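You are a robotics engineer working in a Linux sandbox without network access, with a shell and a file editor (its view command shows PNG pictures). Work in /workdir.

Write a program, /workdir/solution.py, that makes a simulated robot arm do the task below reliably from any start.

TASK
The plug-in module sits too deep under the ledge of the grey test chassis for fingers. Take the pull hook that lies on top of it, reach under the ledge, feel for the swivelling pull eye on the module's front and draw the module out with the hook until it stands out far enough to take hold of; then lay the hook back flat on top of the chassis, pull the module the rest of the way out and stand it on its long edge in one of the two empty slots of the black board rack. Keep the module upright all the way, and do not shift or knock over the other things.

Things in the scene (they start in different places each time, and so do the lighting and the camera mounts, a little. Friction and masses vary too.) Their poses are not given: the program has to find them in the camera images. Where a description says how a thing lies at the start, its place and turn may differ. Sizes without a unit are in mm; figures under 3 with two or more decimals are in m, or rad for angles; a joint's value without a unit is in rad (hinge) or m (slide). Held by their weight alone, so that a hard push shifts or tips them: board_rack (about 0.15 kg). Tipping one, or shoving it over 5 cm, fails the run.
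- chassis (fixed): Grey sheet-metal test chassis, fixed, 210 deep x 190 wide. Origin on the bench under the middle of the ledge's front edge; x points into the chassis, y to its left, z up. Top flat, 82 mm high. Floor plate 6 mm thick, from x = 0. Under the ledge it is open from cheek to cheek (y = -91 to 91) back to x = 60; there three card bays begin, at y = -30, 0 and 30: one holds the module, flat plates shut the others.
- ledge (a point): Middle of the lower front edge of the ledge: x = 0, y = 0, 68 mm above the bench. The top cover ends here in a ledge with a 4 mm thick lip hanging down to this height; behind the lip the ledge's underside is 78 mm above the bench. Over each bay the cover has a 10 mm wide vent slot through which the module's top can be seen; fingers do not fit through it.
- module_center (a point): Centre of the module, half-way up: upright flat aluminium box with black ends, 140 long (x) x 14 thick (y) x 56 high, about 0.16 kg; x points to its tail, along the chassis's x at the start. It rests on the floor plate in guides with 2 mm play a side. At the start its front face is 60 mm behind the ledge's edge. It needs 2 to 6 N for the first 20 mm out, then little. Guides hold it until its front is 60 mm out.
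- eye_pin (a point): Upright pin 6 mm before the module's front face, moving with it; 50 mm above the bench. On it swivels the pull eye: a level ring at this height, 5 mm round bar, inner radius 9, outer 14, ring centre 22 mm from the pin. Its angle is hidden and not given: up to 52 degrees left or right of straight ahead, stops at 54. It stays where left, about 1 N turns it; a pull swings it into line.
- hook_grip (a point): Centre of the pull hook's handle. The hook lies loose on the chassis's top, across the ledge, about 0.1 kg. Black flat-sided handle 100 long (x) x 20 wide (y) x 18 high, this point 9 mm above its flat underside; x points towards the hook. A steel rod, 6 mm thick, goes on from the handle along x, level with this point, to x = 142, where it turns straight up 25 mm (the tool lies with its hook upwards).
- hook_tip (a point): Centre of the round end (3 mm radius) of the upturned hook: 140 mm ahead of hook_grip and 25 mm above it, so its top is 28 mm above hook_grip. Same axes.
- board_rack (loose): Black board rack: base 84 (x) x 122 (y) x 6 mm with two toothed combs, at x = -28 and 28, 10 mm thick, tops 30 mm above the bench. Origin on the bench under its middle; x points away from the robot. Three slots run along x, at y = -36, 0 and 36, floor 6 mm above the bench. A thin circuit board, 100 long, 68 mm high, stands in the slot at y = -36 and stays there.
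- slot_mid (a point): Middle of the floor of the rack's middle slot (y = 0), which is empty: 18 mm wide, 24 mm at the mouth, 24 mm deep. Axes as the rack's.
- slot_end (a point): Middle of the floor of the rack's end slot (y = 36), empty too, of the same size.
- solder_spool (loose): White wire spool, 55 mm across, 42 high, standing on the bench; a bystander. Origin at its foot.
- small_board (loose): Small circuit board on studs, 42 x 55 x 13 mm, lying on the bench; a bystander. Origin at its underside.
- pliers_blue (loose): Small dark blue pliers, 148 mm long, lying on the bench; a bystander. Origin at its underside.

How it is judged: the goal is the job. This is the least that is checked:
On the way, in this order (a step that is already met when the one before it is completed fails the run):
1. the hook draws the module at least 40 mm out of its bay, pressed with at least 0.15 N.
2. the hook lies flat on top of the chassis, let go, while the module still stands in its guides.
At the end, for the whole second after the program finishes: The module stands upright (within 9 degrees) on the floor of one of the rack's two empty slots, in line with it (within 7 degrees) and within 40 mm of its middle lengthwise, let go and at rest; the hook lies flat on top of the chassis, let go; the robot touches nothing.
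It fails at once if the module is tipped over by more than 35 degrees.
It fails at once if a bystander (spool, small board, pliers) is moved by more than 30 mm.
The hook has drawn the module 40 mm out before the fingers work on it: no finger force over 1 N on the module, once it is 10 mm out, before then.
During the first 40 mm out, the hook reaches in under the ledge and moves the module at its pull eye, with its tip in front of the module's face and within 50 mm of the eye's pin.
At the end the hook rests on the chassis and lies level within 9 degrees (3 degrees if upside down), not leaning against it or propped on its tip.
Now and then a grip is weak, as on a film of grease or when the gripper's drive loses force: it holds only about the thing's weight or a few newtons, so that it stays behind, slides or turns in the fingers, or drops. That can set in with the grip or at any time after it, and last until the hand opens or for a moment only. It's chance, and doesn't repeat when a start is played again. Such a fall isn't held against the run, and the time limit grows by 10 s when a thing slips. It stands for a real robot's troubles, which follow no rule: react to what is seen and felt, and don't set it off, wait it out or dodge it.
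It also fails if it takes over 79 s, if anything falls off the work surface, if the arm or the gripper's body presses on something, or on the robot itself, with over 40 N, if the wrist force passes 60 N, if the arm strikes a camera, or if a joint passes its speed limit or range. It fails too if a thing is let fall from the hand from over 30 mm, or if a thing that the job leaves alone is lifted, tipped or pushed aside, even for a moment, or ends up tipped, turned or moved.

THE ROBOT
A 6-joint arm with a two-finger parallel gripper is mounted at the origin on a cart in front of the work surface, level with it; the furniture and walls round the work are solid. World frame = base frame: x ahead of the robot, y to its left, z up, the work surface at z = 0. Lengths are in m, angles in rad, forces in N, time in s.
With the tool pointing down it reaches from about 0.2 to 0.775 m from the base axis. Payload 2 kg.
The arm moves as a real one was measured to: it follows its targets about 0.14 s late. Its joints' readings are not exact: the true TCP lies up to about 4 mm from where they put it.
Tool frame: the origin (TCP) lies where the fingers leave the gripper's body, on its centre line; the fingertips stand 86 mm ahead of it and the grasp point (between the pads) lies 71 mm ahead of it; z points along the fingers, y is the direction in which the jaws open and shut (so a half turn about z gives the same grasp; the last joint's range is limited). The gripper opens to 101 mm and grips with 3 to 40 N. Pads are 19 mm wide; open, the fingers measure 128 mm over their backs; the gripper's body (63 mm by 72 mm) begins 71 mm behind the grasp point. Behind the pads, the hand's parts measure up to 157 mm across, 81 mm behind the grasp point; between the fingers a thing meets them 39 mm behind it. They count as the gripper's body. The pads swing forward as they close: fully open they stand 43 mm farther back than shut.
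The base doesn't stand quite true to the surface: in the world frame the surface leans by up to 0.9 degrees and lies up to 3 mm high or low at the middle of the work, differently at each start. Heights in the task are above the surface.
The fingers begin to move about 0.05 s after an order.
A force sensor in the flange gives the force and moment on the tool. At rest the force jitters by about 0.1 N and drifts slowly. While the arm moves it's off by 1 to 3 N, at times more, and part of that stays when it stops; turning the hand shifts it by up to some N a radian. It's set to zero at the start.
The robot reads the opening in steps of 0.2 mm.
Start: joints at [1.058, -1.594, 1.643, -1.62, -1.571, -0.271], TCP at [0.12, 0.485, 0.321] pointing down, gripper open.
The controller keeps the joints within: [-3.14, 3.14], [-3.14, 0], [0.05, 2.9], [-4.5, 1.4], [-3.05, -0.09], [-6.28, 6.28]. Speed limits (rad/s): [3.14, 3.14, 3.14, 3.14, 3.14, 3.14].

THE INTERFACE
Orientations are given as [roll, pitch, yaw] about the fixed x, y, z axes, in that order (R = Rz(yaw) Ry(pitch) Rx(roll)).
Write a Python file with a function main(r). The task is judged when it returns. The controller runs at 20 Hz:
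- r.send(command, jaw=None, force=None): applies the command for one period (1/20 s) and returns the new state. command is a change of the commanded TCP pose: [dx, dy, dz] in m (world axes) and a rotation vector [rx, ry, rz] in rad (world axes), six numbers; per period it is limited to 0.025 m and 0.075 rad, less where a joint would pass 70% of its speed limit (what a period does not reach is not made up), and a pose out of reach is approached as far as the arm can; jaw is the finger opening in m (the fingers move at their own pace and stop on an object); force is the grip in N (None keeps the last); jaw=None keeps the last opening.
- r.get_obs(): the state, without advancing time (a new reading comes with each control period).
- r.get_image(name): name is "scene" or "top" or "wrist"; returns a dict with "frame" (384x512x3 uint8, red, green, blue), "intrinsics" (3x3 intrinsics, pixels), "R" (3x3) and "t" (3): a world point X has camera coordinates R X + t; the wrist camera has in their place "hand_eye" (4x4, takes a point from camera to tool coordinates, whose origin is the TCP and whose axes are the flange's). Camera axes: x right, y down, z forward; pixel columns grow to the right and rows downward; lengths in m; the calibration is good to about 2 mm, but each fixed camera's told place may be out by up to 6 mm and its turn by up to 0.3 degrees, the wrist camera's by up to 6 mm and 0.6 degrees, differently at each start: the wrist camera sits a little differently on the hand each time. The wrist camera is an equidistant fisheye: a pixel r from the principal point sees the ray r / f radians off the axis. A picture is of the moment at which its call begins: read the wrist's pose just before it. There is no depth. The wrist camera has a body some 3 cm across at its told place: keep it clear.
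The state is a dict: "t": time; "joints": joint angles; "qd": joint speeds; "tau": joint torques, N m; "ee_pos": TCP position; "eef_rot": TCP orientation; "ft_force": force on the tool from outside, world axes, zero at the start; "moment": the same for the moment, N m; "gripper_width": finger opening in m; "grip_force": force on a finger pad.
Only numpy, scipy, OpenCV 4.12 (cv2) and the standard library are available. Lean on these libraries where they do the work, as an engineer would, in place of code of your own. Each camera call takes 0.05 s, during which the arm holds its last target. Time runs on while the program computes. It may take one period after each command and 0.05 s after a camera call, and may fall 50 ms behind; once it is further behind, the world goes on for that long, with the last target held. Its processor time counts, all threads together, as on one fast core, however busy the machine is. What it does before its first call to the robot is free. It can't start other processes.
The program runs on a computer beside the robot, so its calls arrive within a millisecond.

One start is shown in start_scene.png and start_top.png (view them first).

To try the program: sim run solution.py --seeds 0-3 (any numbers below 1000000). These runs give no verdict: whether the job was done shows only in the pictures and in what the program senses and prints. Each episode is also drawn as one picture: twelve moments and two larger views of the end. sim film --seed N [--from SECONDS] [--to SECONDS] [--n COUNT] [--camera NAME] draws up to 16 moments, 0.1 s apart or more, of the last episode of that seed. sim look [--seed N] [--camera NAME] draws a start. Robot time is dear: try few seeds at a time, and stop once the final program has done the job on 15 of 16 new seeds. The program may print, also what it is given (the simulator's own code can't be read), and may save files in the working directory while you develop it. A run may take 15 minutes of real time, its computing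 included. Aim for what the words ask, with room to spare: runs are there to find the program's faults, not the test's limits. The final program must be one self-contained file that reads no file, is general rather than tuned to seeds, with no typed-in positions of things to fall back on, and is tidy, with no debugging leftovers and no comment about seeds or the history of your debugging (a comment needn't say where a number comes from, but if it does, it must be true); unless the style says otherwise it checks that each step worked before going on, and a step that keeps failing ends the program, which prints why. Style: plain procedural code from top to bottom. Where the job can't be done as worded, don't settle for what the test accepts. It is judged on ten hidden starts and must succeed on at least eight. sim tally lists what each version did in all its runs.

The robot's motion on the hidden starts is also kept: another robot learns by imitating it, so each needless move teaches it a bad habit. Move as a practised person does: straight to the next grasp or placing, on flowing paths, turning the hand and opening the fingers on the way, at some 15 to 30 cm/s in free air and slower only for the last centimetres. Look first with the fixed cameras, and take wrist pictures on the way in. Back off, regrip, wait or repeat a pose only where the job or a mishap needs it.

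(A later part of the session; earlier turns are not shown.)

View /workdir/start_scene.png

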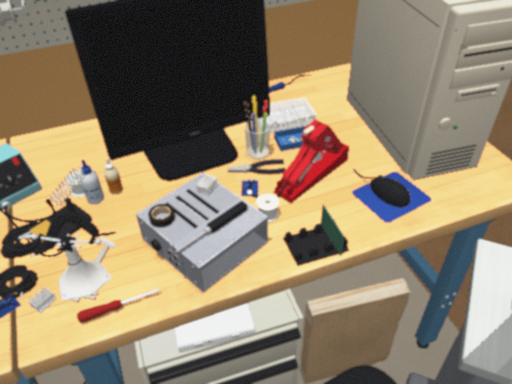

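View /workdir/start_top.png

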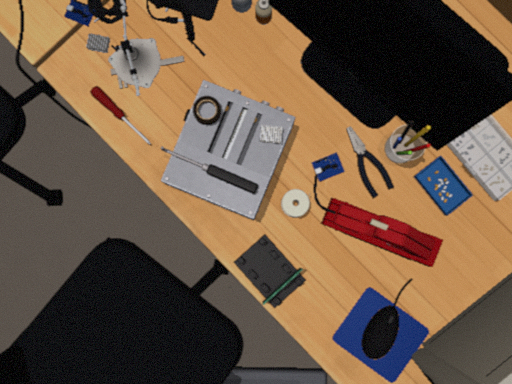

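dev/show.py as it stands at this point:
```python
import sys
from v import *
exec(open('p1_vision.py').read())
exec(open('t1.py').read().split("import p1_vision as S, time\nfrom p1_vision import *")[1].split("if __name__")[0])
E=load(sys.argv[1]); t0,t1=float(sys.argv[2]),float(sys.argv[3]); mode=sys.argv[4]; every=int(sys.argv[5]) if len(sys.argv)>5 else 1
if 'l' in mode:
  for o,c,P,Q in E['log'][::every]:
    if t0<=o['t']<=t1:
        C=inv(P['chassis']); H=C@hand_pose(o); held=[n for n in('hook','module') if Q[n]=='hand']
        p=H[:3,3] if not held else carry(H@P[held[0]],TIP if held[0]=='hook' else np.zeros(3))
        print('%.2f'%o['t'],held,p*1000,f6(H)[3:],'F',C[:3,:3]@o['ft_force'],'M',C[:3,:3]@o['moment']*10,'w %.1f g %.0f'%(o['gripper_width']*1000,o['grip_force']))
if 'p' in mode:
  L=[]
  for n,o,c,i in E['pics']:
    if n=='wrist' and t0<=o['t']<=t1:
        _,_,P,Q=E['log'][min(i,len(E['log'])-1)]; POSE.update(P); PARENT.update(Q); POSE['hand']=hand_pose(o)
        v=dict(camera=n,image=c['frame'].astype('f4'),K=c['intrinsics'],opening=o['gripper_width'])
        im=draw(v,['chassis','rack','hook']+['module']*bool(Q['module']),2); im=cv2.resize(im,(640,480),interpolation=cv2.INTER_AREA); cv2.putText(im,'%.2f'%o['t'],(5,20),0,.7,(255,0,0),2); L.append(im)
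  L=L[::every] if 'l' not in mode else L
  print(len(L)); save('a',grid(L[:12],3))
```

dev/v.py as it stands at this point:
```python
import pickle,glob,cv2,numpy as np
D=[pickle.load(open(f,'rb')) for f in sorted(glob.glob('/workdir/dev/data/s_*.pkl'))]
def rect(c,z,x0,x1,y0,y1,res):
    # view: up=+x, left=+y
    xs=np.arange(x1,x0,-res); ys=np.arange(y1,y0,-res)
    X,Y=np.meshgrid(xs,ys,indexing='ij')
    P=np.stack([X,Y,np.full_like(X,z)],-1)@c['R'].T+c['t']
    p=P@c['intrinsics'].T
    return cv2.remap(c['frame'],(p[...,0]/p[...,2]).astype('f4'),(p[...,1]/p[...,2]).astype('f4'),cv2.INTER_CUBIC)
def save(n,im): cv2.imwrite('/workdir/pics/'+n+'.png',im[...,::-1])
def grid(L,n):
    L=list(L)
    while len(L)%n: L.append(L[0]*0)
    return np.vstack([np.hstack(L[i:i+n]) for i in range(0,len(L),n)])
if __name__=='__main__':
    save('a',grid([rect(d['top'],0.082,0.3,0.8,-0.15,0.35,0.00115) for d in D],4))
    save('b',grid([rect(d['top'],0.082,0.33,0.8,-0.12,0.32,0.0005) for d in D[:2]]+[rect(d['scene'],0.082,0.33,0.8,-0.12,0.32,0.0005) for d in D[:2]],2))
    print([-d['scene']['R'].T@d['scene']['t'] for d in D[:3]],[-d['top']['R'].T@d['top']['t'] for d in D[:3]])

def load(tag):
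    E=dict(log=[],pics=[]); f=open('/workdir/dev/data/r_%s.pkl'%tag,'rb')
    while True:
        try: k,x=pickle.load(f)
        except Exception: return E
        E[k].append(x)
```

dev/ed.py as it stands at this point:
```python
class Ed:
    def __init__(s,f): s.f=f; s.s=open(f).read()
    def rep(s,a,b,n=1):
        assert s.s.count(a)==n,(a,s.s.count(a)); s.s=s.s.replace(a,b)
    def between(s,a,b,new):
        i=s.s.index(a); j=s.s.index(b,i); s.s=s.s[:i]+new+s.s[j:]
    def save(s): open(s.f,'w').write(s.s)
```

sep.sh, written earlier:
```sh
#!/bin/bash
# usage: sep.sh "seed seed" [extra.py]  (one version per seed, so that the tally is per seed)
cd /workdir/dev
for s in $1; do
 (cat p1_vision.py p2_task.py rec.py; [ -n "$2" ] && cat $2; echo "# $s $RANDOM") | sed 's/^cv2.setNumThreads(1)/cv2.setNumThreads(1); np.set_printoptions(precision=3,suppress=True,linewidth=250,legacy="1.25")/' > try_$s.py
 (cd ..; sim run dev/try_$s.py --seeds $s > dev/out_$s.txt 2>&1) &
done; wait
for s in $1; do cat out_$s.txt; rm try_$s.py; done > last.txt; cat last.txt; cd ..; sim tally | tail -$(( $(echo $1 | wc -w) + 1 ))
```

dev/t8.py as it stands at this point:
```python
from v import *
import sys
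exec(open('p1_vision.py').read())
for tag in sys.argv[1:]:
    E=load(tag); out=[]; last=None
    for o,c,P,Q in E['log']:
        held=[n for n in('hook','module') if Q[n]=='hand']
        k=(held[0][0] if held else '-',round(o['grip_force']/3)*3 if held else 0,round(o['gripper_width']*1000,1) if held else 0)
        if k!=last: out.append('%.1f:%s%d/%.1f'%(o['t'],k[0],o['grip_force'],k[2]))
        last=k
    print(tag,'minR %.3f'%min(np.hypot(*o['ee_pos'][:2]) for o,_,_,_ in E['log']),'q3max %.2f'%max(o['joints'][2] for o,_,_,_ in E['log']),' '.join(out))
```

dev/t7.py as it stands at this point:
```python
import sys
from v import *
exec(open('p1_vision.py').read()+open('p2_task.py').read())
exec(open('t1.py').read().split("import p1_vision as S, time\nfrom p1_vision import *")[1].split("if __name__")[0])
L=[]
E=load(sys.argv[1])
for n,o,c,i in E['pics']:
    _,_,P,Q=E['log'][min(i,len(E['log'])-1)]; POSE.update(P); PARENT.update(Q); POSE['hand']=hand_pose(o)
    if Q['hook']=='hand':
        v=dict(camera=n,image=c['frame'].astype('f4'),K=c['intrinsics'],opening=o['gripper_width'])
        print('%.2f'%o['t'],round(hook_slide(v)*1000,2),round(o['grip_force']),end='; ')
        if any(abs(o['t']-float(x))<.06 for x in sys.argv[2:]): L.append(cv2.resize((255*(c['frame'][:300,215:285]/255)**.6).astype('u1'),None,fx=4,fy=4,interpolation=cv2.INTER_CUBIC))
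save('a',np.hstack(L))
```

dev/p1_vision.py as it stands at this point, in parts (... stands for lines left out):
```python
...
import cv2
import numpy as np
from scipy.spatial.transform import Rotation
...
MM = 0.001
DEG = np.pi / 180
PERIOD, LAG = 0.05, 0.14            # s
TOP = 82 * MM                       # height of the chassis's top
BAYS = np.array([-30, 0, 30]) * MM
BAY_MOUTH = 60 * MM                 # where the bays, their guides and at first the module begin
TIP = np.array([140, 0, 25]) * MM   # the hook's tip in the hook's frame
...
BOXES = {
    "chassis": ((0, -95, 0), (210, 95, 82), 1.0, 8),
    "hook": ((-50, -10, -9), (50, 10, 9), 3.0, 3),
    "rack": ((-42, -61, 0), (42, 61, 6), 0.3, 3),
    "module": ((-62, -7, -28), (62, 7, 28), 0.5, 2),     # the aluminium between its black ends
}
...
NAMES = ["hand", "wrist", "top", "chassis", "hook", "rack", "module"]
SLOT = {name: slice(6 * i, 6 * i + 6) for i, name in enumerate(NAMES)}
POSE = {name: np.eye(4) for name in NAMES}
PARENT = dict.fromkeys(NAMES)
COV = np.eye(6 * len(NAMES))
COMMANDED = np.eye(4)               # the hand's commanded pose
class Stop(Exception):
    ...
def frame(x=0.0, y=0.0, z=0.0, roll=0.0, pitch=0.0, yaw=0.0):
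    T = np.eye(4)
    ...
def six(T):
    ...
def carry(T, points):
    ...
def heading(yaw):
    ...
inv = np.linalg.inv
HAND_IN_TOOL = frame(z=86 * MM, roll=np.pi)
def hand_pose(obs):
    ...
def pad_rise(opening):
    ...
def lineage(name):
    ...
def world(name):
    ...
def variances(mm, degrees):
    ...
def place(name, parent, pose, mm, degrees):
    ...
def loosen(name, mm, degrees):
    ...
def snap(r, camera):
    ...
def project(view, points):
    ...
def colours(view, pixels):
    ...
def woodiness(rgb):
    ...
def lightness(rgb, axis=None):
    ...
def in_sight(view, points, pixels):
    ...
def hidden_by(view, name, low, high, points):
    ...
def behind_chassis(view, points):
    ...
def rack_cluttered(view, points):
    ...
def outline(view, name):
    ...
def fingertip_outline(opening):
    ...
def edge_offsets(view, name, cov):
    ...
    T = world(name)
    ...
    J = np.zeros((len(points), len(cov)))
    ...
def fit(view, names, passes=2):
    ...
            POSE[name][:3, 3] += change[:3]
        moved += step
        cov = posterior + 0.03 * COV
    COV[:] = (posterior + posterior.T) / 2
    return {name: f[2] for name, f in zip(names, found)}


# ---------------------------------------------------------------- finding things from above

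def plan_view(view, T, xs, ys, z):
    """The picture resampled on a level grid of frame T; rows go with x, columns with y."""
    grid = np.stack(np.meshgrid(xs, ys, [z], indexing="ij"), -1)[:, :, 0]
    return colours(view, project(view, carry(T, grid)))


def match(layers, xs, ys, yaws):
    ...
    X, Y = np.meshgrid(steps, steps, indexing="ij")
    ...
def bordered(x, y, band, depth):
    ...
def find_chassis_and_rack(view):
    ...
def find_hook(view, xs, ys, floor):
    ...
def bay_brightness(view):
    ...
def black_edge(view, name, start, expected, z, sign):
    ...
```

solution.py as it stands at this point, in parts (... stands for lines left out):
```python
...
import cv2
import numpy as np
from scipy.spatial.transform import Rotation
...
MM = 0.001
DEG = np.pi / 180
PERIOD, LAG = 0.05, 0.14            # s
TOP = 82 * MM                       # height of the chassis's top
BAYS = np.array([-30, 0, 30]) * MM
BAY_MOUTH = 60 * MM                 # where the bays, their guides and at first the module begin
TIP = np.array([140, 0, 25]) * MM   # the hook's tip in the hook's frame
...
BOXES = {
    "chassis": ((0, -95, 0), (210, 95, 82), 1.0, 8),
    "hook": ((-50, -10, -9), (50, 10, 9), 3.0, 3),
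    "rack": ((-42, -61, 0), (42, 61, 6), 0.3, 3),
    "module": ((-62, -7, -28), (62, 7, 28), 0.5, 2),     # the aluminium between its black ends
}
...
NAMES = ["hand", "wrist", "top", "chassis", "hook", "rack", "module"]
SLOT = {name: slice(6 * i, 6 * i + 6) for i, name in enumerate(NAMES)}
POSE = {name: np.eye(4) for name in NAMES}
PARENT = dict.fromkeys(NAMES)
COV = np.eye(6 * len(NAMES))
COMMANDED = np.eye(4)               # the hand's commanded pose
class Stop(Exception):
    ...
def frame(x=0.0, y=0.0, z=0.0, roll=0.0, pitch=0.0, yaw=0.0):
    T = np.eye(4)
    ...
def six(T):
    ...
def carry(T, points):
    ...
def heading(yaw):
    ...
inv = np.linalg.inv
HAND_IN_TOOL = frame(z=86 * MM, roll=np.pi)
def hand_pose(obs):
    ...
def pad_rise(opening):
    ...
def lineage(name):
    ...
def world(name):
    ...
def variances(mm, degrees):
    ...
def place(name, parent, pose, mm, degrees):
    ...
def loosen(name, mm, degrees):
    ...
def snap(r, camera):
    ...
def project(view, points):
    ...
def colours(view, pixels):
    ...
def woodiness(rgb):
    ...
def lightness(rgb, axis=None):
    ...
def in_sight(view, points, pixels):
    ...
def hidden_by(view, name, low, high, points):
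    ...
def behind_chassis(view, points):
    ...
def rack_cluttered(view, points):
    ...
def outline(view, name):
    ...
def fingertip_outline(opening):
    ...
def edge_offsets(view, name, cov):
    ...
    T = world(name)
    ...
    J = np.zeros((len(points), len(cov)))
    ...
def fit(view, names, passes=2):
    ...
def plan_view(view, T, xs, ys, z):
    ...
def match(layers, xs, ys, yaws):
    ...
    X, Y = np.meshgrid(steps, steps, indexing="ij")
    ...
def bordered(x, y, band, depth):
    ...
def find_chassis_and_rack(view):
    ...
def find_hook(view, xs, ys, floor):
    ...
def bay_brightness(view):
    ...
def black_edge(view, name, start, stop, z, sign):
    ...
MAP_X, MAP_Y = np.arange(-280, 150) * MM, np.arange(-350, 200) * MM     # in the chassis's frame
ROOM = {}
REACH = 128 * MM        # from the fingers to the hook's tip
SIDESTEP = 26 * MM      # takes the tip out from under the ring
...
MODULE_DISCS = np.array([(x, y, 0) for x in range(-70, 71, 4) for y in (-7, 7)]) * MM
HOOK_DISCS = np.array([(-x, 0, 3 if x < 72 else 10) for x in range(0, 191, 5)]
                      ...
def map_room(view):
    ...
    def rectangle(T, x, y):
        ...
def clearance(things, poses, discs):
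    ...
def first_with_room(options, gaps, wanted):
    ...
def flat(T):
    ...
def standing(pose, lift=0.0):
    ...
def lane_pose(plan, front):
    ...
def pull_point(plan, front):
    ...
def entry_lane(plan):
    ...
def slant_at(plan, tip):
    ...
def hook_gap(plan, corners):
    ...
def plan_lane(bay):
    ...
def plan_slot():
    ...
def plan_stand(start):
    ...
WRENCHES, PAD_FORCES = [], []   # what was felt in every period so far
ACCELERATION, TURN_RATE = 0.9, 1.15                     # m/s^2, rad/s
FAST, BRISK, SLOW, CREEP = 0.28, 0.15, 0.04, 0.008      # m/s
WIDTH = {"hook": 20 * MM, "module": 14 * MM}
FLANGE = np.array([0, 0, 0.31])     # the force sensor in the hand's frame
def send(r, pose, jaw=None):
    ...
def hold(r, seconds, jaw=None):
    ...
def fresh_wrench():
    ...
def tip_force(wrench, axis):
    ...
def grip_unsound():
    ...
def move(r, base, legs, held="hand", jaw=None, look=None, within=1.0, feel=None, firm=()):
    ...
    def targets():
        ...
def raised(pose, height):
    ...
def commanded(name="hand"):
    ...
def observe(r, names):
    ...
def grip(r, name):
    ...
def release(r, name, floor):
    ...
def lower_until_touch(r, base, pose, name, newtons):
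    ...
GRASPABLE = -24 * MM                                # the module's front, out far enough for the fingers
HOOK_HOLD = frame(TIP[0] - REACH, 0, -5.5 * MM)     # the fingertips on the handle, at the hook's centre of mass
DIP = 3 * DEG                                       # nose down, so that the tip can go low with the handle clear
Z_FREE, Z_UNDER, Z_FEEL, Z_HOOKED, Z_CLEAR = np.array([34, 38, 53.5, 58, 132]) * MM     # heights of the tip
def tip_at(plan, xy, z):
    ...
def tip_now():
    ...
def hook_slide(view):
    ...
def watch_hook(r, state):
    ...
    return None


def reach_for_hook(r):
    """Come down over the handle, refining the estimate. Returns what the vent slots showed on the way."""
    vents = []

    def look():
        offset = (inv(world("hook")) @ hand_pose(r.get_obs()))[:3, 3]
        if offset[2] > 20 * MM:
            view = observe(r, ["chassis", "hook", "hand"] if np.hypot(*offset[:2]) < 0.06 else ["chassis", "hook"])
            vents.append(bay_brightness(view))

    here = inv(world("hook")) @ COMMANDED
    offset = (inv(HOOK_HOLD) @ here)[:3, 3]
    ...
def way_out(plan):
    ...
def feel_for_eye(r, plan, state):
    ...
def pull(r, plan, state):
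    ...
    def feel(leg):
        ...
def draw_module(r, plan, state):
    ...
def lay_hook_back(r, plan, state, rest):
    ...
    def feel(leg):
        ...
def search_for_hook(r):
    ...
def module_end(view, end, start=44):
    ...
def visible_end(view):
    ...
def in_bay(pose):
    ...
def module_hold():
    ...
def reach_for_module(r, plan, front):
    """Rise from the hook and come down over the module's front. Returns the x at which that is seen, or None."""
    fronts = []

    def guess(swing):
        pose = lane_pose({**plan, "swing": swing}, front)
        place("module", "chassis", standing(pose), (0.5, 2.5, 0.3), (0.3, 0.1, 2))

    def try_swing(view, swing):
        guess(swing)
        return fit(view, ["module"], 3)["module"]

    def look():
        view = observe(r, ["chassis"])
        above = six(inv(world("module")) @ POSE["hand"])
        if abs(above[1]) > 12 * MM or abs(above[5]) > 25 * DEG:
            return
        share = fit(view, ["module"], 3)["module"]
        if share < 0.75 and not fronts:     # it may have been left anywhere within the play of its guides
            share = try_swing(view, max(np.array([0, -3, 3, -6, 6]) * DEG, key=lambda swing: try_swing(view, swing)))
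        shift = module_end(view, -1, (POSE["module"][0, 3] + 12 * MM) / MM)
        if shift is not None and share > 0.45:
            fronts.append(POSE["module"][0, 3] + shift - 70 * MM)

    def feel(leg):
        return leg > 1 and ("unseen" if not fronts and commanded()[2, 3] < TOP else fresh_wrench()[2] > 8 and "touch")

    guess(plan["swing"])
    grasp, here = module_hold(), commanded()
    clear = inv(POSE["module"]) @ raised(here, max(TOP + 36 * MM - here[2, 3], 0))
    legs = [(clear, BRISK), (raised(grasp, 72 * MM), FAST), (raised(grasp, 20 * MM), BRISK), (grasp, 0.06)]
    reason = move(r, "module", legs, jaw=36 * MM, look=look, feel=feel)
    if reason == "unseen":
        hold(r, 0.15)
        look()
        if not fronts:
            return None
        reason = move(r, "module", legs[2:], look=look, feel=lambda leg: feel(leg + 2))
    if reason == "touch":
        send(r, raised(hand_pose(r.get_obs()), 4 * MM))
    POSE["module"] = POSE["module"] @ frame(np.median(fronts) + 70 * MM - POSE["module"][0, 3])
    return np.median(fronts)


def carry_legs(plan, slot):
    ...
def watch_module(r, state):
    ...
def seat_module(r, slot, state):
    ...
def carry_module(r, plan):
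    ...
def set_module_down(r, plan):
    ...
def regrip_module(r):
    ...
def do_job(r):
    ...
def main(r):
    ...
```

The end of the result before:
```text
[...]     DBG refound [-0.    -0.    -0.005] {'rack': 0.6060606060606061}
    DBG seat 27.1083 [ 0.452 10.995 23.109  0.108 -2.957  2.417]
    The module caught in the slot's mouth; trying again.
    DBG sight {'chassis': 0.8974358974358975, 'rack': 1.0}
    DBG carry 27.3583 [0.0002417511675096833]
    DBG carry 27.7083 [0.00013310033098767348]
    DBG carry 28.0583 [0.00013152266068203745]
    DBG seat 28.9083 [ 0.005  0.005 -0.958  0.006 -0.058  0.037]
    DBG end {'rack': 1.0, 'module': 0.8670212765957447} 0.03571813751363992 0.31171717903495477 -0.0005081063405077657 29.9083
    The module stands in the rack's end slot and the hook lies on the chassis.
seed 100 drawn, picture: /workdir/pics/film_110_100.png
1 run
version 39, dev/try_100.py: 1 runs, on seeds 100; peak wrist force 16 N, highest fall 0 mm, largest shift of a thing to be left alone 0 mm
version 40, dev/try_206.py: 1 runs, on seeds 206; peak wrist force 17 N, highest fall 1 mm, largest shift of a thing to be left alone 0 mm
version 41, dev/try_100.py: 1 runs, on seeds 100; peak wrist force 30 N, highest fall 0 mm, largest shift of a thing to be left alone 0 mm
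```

```bash
cd /workdir/dev; python3 show.py 5034 19.8 27.2 p 1
```

View /workdir/pics/a.png

```text
15
```

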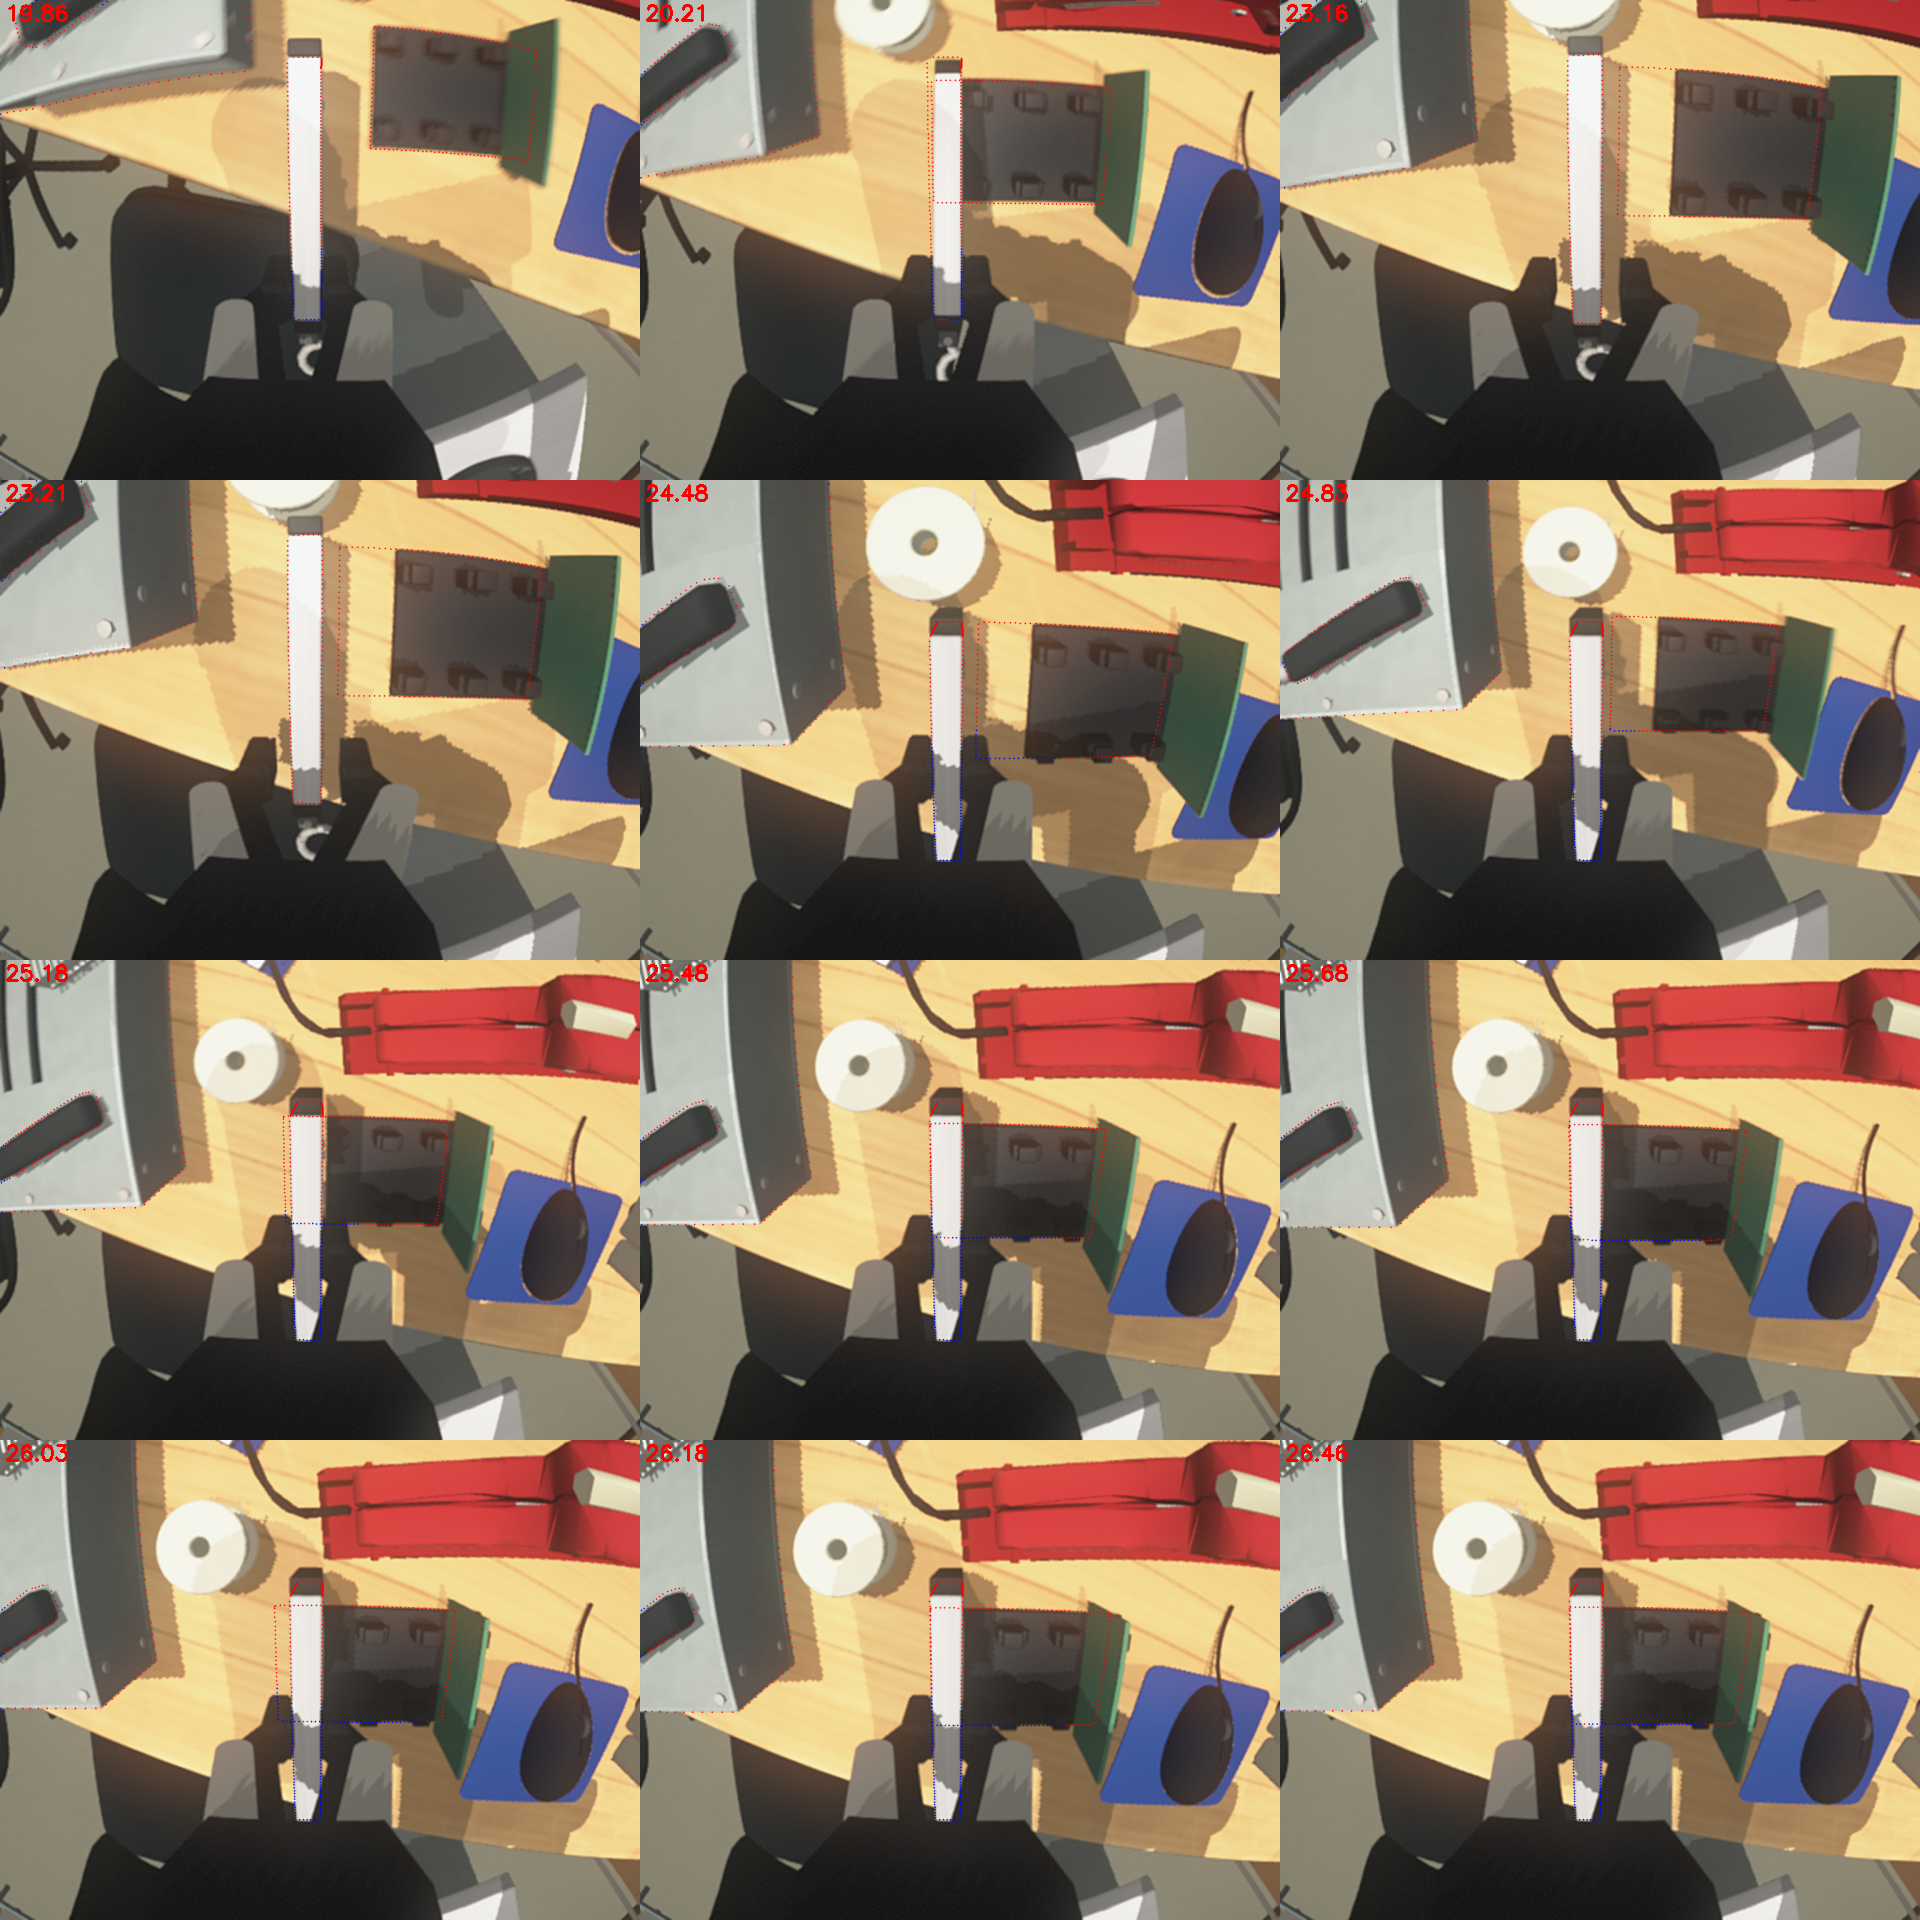

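```bash
cd /workdir/dev; cat > t16.py <<'E'
from v import *
import sys
exec(open('p1_vision.py').read()+open('p2_task.py').read())
np.set_printoptions(precision=1,suppress=True,linewidth=250)
for tag,t in (('5034',23.21),('8650',22.16)):
  E=load(tag); old=[x for x in E['log'] if x[0]['t']<t-1][-1][2]['rack']
  n,o,c,i=min(E['pics'],key=lambda p:abs(p[1]['t']-t)); _,_,P,Q=E['log'][i]
  v=dict(camera=n,image=c['frame'].astype('f4'),K=c['intrinsics'],opening=o['gripper_width'])
  for y in (0,-10,10,-20,-30,-40):
    row=''
    for yaw in (0,-15,15):
        POSE.update({k:x.copy() for k,x in P.items()}); PARENT.update(Q); POSE['hand']=hand_pose(o); COV[:]=np.eye(len(COV))*1e-8
        place('rack','chassis',old@frame(y=y*MM,yaw=yaw*DEG),(5,5,.3),(.1,.1,6)); s=fit(v,['rack'],4)['rack']; J,off,s2=edge_offsets(v,'rack',COV)
        row+=' | %.2f %.2f n%d %s'%(s,s2,len(off),flat(inv(old)@POSE['rack'])*[1e3,1e3,57.3])
    print(y,row)
E
python3 t16.py
```

```text
0  | 0.42 0.42 n20 [ 3.7  0.1 -0.4] | 0.42 0.42 n20 [ 3.7  0.5 -0.5] | 0.42 0.42 n20 [ 3.7 -0.2 -0.2]
-10  | 0.48 0.48 n24 [ 3.6 -9.8 -0.3] | 1.00 1.00 n51 [  3.5 -30.6  -0.3] | 0.48 0.48 n24 [  3.6 -10.1  -0.3]
10  | 0.59 0.59 n17 [ 3.8 10.1 -0.3] | 0.59 0.59 n17 [ 3.8 10.4 -0.6] | 0.59 0.59 n17 [ 3.7  9.8 -0.1]
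-20  | 1.00 1.00 n51 [  3.5 -30.6  -0.3] | 1.00 1.00 n51 [  3.5 -30.6  -0.3] | 0.00 0.07 n36 [ -0. -20.  15.]
-30  | 1.00 1.00 n51 [  3.5 -30.6  -0.3] | 1.00 1.00 n51 [  3.5 -30.6  -0.3] | 1.00 1.00 n51 [  3.5 -30.6  -0.3]
-40  | 1.00 1.00 n51 [  3.5 -30.7  -0.3] | 1.00 1.00 n51 [  3.5 -30.6  -0.4] | 1.00 1.00 n51 [  3.5 -30.7  -0.3]
0  | 0.63 0.62 n49 [  4.7  -1.7 -13.8] | 0.62 0.62 n49 [  4.8  -1.5 -13.8] | 0.11 0.13 n11 [-1.  -4.5 16.3]
-10  | 0.98 0.98 n79 [  1.3 -15.9 -13.8] | 0.99 0.98 n79 [  1.3 -15.8 -13.8] | 0.11 0.09 n11 [ -1.1 -10.1  11.4]
10  | 0.63 0.62 n42 [  7.1   8.2 -13.8] | 0.63 0.63 n42 [  7.2   8.5 -13.9] | 0.03 0.03 n5 [ 2.  10.8 16.2]
-20  | 0.98 0.98 n79 [  1.3 -15.8 -13.8] | 0.99 0.98 n79 [  1.3 -15.9 -13.8] | 0.09 0.09 n16 [ -0.3 -13.2   6.5]
-30  | 0.98 0.98 n79 [  1.3 -15.9 -13.8] | 0.75 0.75 n62 [ -0.4 -22.4 -13.8] | 0.08 0.10 n11 [ -1.5 -25.    6.7]
-40  | 0.62 0.61 n50 [ -4.3 -38.5 -13.7] | 0.61 0.61 n50 [ -4.3 -38.4 -13.8] | 0.12 0.10 n13 [ -2.8 -25.3   5.2]
```

```bash
cd /workdir/dev; cat > t17.py <<'E'
from v import *
import sys
exec(open('p1_vision.py').read()+open('p2_task.py').read())
np.set_printoptions(precision=3,suppress=True,linewidth=250)
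class R:
    def __init__(s,o,c): s.o,s.c=o,c
    def get_obs(s): return s.o
    def get_image(s,n): return s.c
_f=fit
def fit(*a):
    x=_f(*a); print('   ',x,flat(POSE['rack'])); return x
for tag,t in (('5034',23.21),):
  E=load(tag); n,o,c,i=min(E['pics'],key=lambda p:abs(p[1]['t']-t)); _,C,P,Q=E['log'][i-1]; COMMANDED[:]=C
  POSE.update({k:x.copy() for k,x in P.items()}); PARENT.update(Q); COV[:]=np.eye(len(COV))*1e-7
  PARENT['module']='chassis'; POSE['module']=E['log'][i][2]['module']
  rack_moved(R(o,c))
E
python3 t17.py; sed -n '/^def rack_moved/,/^def seat_module/p' p2_task.py
```

```text
    {'chassis': np.float64(1.0), 'rack': np.float64(0.4166666666666667)} [-0.009 -0.237 -0.044]
DBG sight {'chassis': np.float64(1.0), 'rack': np.float64(0.4166666666666667)}
    {'rack': np.float64(0.4166666666666667)} [-0.009 -0.237 -0.05 ]
    {'rack': np.float64(0.4166666666666667)} [-0.009 -0.236 -0.053]
    {'rack': np.float64(0.4166666666666667)} [-0.009 -0.237 -0.047]
    {'rack': np.float64(0.48)} [-0.01  -0.246 -0.049]
    {'rack': np.float64(1.0)} [-0.011 -0.267 -0.05 ]
    {'rack': np.float64(0.48)} [-0.01  -0.247 -0.048]
    {'rack': np.float64(0.5862068965517241)} [-0.009 -0.227 -0.049]
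    {'rack': np.float64(0.5862068965517241)} [-0.009 -0.226 -0.054]
    {'rack': np.float64(0.5862068965517241)} [-0.009 -0.227 -0.045]
    {'rack': np.float64(1.0)} [-0.011 -0.267 -0.049]
    {'rack': np.float64(1.0)} [-0.011 -0.267 -0.049]
    {'rack': np.float64(0.0)} [-0.014 -0.256  0.218]
    {'rack': np.float64(1.0)} [-0.011 -0.267 -0.049]
    {'rack': np.float64(1.0)} [-0.011 -0.267 -0.049]
    {'rack': np.float64(1.0)} [-0.011 -0.267 -0.048]
    {'rack': np.float64(1.0)} [-0.011 -0.267 -0.05 ]
    {'rack': np.float64(1.0)} [-0.011 -0.267 -0.049]
DBG refound [ 0.004 -0.031 -0.006] {'rack': np.float64(1.0)}
def rack_moved(r):
    """Take a sharp picture of the rack. If it is not where it stood, search round there for it."""
    def try_shift(shift):
        place("rack", "chassis", old @ shift, (5, 5, 0.3), (0.1, 0.1, 6))
        return fit(view, ["rack"], 4)["rack"]

    old = POSE["rack"]
    loosen("rack", (1.5, 1.5, 0.1), 0.03)
    view = observe(r, ["chassis", "rack"])
    print("DBG sight", view["fits"])
    if view["fits"]["rack"] > 0.75:
        return False
    shifts = [frame(y=y * MM, yaw=yaw * DEG) for y in (0, -10, 10, -20, -30) for yaw in (0, -15, 15)]
    if try_shift(max(shifts, key=try_shift)) < 0.8:
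        place("rack", "chassis", old, (5, 5, 0.3), (0.1, 0.1, 6))
    print("DBG refound", flat(inv(old) @ POSE["rack"]), fit(view, ["rack"], 1))
    return True


def seat_module(r, slot, state):
```

```bash
cd /workdir/dev; cat > play.py <<'E'
from v import *
import sys
exec(open('p1_vision.py').read()+open('p2_task.py').read())
np.set_printoptions(precision=3,suppress=True,linewidth=250,legacy="1.25")
E=load(sys.argv[1])
class R:
    i=0;k=0;o=E['pics'][0][1]
    def get_obs(s):
        o=dict(s.o)
        if s.i<len(E['log']): o['t']=E['log'][s.i][0]['t']-.05 if not (s.k<len(E['pics']) and E['pics'][s.k][3]==s.i) else o['t']
        return o
    def send(s,c,jaw=None,force=None):
        s.o=dict(E['log'][s.i][0]); s.o['grip_force']=35; s.i+=1; return s.o
    def get_image(s,n):
        p=E['pics'][s.k]; s.k+=1
        assert p[3]==s.i,(p[3],s.i)
        return p[2]
_f=fit
def fit(v,names,*a):
    x=_f(v,names,*a)
    if names==['rack']: print('   ',x,flat(POSE['rack']),six(POSE['hand']),six(POSE['wrist']))
    return x
main(R())
E
python3 play.py 5034 2>&1 | grep -v "DBG slide" | head -50 | cut -c1-200
```

```text
    {'rack': 0.9814814814814815} [-0.018 -0.234 -0.043] [ 0.12   0.485  0.235 -0.     0.     1.329] [0. 0. 0. 0. 0. 0.]
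DBG plan {'bay': -0.03, 'swing': 0.0, 'drawn': -0.044, 'pivot': 0, 'slant': 0.0, 'entry': 1, 'exit': 1} 0.037000000000000005
DBG touch 8.158299999999999 [-0.013  0.006] [-0.02  -0.009]
DBG pull None 11.1083 1.8782415564821822
DBG lay None 14.4583 [ 10.57  102.583 116.75 ]
DBG laid None -0.0001602427340316197 14.8583
DBG module 16.708299999999998 0.9791666666666666 0.00038203399224750003 [ 26.117 -29.319  33.994   0.904   0.038 -52.997]
DBG module 17.1083 1.0 0.00037913014495256903 [ 26.226 -29.619  33.932   1.649   0.01  -52.173]
DBG module 17.458299999999998 1.0 0.0002431135676165326 [ 26.266 -29.6    33.872   3.305  -0.012 -48.503]
DBG carry 18.1583 [9.56344397384612e-06]
DBG carry 18.5083 [1.5566676978004067e-05]
DBG carry 18.8583 [-8.318248933539252e-05]
DBG carry 19.208299999999998 [-3.3127172530399204e-05, -0.0002030668357617742]
DBG carry 19.5583 [-1.0481101013240846e-05, -0.0002370051725515907]
DBG carry 19.9083 [-8.253426601427805e-06, -0.00025400158504848493]
DBG carry 20.2583 [-0.006940020034381789, 0.002843138106303712]
Taking a new grip on the module (slipped).
Traceback (most recent call last):
  File "/workdir/dev/play.py", line 23, in <module>
    main(R())
    ~~~~^^^^^
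  File "<string>", line 1133, in main
  File "<string>", line 1116, in do_job
  File "<string>", line 1058, in regrip_module
  File "<string>", line 637, in observe
  File "<string>", line 105, in snap
  File "/workdir/dev/play.py", line 16, in get_image
    assert p[3]==s.i,(p[3],s.i)
           ^^^^^^^^^
AssertionError: (419, 418)
```

```bash
cd /workdir/dev; sed -i 's/        assert p\[3\]==s.i,(p\[3\],s.i)/        s.i=p[3]; s.o=p[1]/' play.py; python3 play.py 5034 2>&1 | grep -A24 "DBG regrip" | cut -c1-200
```

```text
DBG regrip 23.1583 False [1, -1] 0.0019709671693065047 {'chassis': 1.0, 'module': 0.9477611940298507} [ -26.935 -157.985   27.855   -0.129    0.766  -48.017]
DBG sight {'chassis': 1.0, 'rack': 0.4166666666666667}
    {'rack': 0.4166666666666667} [-0.009 -0.237 -0.05 ] [ 0.475  0.012  0.033 -0.001  0.002 -0.455] [ 0.086 -0.006  0.172  2.764 -0.003 -1.564]
    {'rack': 0.4166666666666667} [-0.009 -0.236 -0.053] [ 0.475  0.012  0.033 -0.001  0.002 -0.455] [ 0.086 -0.006  0.172  2.764 -0.003 -1.564]
    {'rack': 0.4166666666666667} [-0.009 -0.237 -0.047] [ 0.475  0.012  0.033 -0.001  0.002 -0.455] [ 0.086 -0.006  0.172  2.764 -0.003 -1.564]
    {'rack': 0.48} [-0.01  -0.247 -0.049] [ 0.475  0.012  0.033 -0.001  0.002 -0.455] [ 0.086 -0.006  0.172  2.764 -0.003 -1.564]
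    {'rack': 1.0} [-0.011 -0.268 -0.05 ] [ 0.475  0.012  0.033 -0.001  0.002 -0.455] [ 0.086 -0.006  0.172  2.764 -0.003 -1.564]
    {'rack': 0.48} [-0.01  -0.247 -0.048] [ 0.475  0.012  0.033 -0.001  0.002 -0.455] [ 0.086 -0.006  0.172  2.764 -0.003 -1.564]
    {'rack': 0.5862068965517241} [-0.009 -0.227 -0.049] [ 0.475  0.012  0.033 -0.001  0.002 -0.455] [ 0.086 -0.006  0.172  2.764 -0.003 -1.564]
    {'rack': 0.5862068965517241} [-0.009 -0.226 -0.054] [ 0.475  0.012  0.033 -0.001  0.002 -0.455] [ 0.086 -0.006  0.172  2.764 -0.003 -1.564]
    {'rack': 0.5862068965517241} [-0.009 -0.227 -0.045] [ 0.475  0.012  0.033 -0.001  0.002 -0.455] [ 0.086 -0.006  0.172  2.764 -0.003 -1.564]
    {'rack': 1.0} [-0.011 -0.268 -0.049] [ 0.475  0.012  0.033 -0.001  0.002 -0.455] [ 0.086 -0.006  0.172  2.764 -0.003 -1.564]
    {'rack': 1.0} [-0.011 -0.267 -0.05 ] [ 0.475  0.012  0.033 -0.001  0.002 -0.455] [ 0.086 -0.006  0.172  2.764 -0.003 -1.564]
    {'rack': 0.0} [-0.014 -0.257  0.218] [ 0.475  0.012  0.033 -0.001  0.002 -0.455] [ 0.086 -0.006  0.172  2.764 -0.003 -1.564]
    {'rack': 1.0} [-0.011 -0.267 -0.049] [ 0.475  0.012  0.033 -0.001  0.002 -0.455] [ 0.086 -0.006  0.172  2.764 -0.003 -1.564]
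    {'rack': 1.0} [-0.011 -0.267 -0.05 ] [ 0.475  0.012  0.033 -0.001  0.002 -0.455] [ 0.086 -0.006  0.172  2.764 -0.003 -1.564]
    {'rack': 1.0} [-0.011 -0.267 -0.049] [ 0.475  0.012  0.033 -0.001  0.002 -0.455] [ 0.086 -0.006  0.172  2.764 -0.003 -1.564]
    {'rack': 1.0} [-0.011 -0.267 -0.05 ] [ 0.475  0.012  0.033 -0.001  0.002 -0.455] [ 0.086 -0.006  0.172  2.764 -0.003 -1.564]
    {'rack': 1.0} [-0.011 -0.267 -0.05 ] [ 0.475  0.012  0.033 -0.001  0.002 -0.455] [ 0.086 -0.006  0.172  2.764 -0.003 -1.564]
DBG refound [ 0.003 -0.031 -0.006] {'rack': 1.0}
The rack is not seen where it stood.
DBG carry 24.5333 [-0.00035489846677086944]
DBG carry 24.8833 [-0.000339237173676068]
DBG carry 25.2333 [-0.00033552469473808344]
DBG carry 25.5333 [-0.000334478223948004]
```

```bash
cd /workdir/dev; python3 - <<'E'
from ed import Ed
e=Ed('p1_vision.py')
e.rep('''# ---------------------------------------------------------------- finding things from above
''','''def search(view, name, guesses, mm, degrees):
    """Fit a body from several guesses at its pose in the chassis's frame and keep the best. Returns its share."""
    def start_at(pose):
        place(name, "chassis", pose, mm, degrees)
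        return fit(view, [name], 4)[name], POSE[name]

    _, best = max(map(start_at, guesses), key=lambda result: result[0])
    return start_at(best)[0]


# ---------------------------------------------------------------- finding things from above
''')
e.save()
e=Ed('p2_task.py')
e.between('    def try_shift','    old = POSE["rack"]','')
e.between('    shifts = [frame(y=y * MM','    print("DBG refound"','''    guesses = [old @ frame(y=y * MM, yaw=yaw * DEG) for y in (0, -10, 10, -20, -30, -40) for yaw in (0, -15)]
    if search(view, "rack", guesses, (5, 5, 0.3), (0.1, 0.1, 6)) < 0.8:
        place("rack", "chassis", old, (5, 5, 0.3), (0.1, 0.1, 6))
''')
e.between('    fronts = []\n\n    def guess','    def look():\n        view = observe(r, ["chassis"])\n        above','''    fronts, doubt = [], ((0.5, 2.5, 0.3), (0.3, 0.1, 2))

''')
e.rep('''            share = try_swing(view, max(np.array([0, -3, 3, -6, 6]) * DEG, key=lambda swing: try_swing(view, swing)))
''','''            guesses = [standing(lane_pose({**plan, "swing": swing * DEG}, front)) for swing in (0, -3, 3, -6, 6)]
            share = search(view, "module", guesses, *doubt)
''')
e.rep('    guess(plan["swing"])\n','    place("module", "chassis", standing(lane_pose(plan, front)), *doubt)\n')
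e.save()
E
./sep.sh "206 100" w3.py | grep -v "DBG slide\|DBG module\|DBG plan\|DBG carry" | cut -c1-200;  ./sep.sh "8" w2.py | grep -v "DBG slide\|DBG plan\|DBG carry" | cut -c1-200
```

```text
seed 206: ran (28.02 s, 0.12 s of it while the program computed)
  peaks (forces smoothed over 0.04 s; joint_speed as a share of its limit): {'wrist_N': 16.76, 'joint_speed': 0.46}
  printed:
    REC 8650
    DBG touch 7.5667 [-0.013  0.009] [-0.022 -0.004]
    DBG pull None 10.4667 2.0890315289355335
    DBG lay None 13.4667 [ 60.519 110.601 116.676]
    DBG laid None -9.889025786710448e-05 13.8667
    Taking a new grip on the module (slipped).
    DBG regrip 22.1167 False [1, -1] 7.720635857419468e-05 {'chassis': 1.0, 'module': 0.9893617021276596} [ -37.501 -146.193   28.069   -1.342    1.294  -70.013]
    DBG sight {'chassis': 1.0, 'rack': 0.4583333333333333}
    DBG refound [ 0.004 -0.025 -0.   ] {'rack': 0.9019607843137255}
    The rack is not seen where it stood.
    DBG sight {'chassis': 1.0, 'rack': 0.8611111111111112}
    DBG seat 25.6667 [-0.069 -0.033  0.544 -0.071  0.161  0.124]
    DBG end {'rack': 0.8974358974358975, 'module': 0.903954802259887} 0.0359912132819189 0.006562823473920378 0.002873981216168502 26.6667
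    The module stands in the rack's end slot and the hook lies on the chassis.
seed 206 drawn, picture: /workdir/pics/film_111_206.png
1 run
seed 100: ran (29.38 s, 0.08 s of it while the program computed)
  peaks (forces smoothed over 0.04 s; joint_speed as a share of its limit): {'wrist_N': 16.17, 'joint_speed': 0.44}
  printed:
    REC 5034
    DBG touch 8.0833 [-0.013  0.006] [-0.02  -0.009]
    DBG pull None 11.0333 1.8917555706163278
    DBG lay None 14.3833 [ 10.529 102.512 116.706]
    DBG laid None -7.770552343467329e-05 14.7833
    DBG sight {'chassis': 1.0, 'rack': 0.5714285714285714}
    DBG refound [ 0.007  0.    -0.012] {'rack': 0.5714285714285714}
    Taking a new grip on the module (slipped).
    DBG regrip 23.1833 False [1, -1] 0.00020464843140799617 {'chassis': 1.0, 'module': 0.9925373134328358} [ -25.563 -158.049   28.01    -0.132    1.364  -47.743]
    DBG sight {'chassis': 1.0, 'rack': 0.48}
    DBG refound [ 0.    -0.021  0.005] {'rack': 1.0}
    The rack is not seen where it stood.
    DBG sight {'chassis': 0.972972972972973, 'rack': 1.0}
    DBG seat 27.0333 [ 0.003 -0.008  0.168 -0.047 -0.02   0.012]
    DBG end {'rack': 1.0, 'module': 0.8617021276595744} 0.035802297216360746 0.20610110124213868 0.001119566983503418 28.0333
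    The module stands in the rack's end slot and the hook lies on the chassis.
seed 100 drawn, picture: /workdir/pics/film_112_100.png
1 run
version 41, dev/try_100.py: 1 runs, on seeds 100; peak wrist force 30 N, highest fall 0 mm, largest shift of a thing to be left alone 0 mm
version 42, dev/try_206.py: 1 runs, on seeds 206; peak wrist force 17 N, highest fall 0 mm, largest shift of a thing to be left alone 0 mm
version 43, dev/try_100.py: 1 runs, on seeds 100; peak wrist force 16 N, highest fall 0 mm, largest shift of a thing to be left alone 0 mm
seed 8: ran (28.31 s, 0.16 s of it while the program computed)
  peaks (forces smoothed over 0.04 s; joint_speed as a share of its limit): {'wrist_N': 9.74, 'joint_speed': 0.42}
  printed:
    REC 36481
    DBG touch 7.8583 [-0.013  0.004] [-0.019 -0.011]
    DBG pull None 10.8583 2.1847728550382177
    DBG lay caught 11.9083 [-74.219  -2.761 102.297]
    DBG lay caught 12.8083 [-75.381   2.464  34.   ]
    DBG lay caught 13.9083 [-76.541  14.681  34.   ]
    DBG lay None 18.6083 [ 79.422 110.775 123.152]
    DBG laid None -0.0014536095145010108 19.0083
    DBG module 20.9583 0.8529411764705882 -0.0068142719300388135 [  26.019  -21.151   33.997   -0.904   -0.088 -161.986]
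    DBG module 21.5083 0.8636363636363636 -0.007125856176791132 [  26.017  -22.384   33.974   -0.082   -0.007 -180.64 ]
    DBG module 21.8583 0.8571428571428571 -0.006955811457308926 [  26.023  -22.529   33.961    0.138    0.003 -181.246]
    DBG sight {'chassis': 0.8888888888888888, 'rack': 1.0}
    DBG seat 25.9583 [-0.031  0.015  1.019  0.047  0.092  0.104]
    DBG end {'rack': 1.0, 'module': 0.9840425531914894} 0.036533909504476436 -0.12754677128305972 0.00024081691514591343 26.9583
    The module stands in the rack's end slot and the hook lies on the chassis.
seed 8 drawn, picture: /workdir/pics/film_113_8.png
1 run
version 43, dev/try_100.py: 1 runs, on seeds 100; peak wrist force 16 N, highest fall 0 mm, largest shift of a thing to be left alone 0 mm
version 44, dev/try_8.py: 1 runs, on seeds 8; peak wrist force 10 N, highest fall 3 mm, largest shift of a thing to be left alone 0 mm
```

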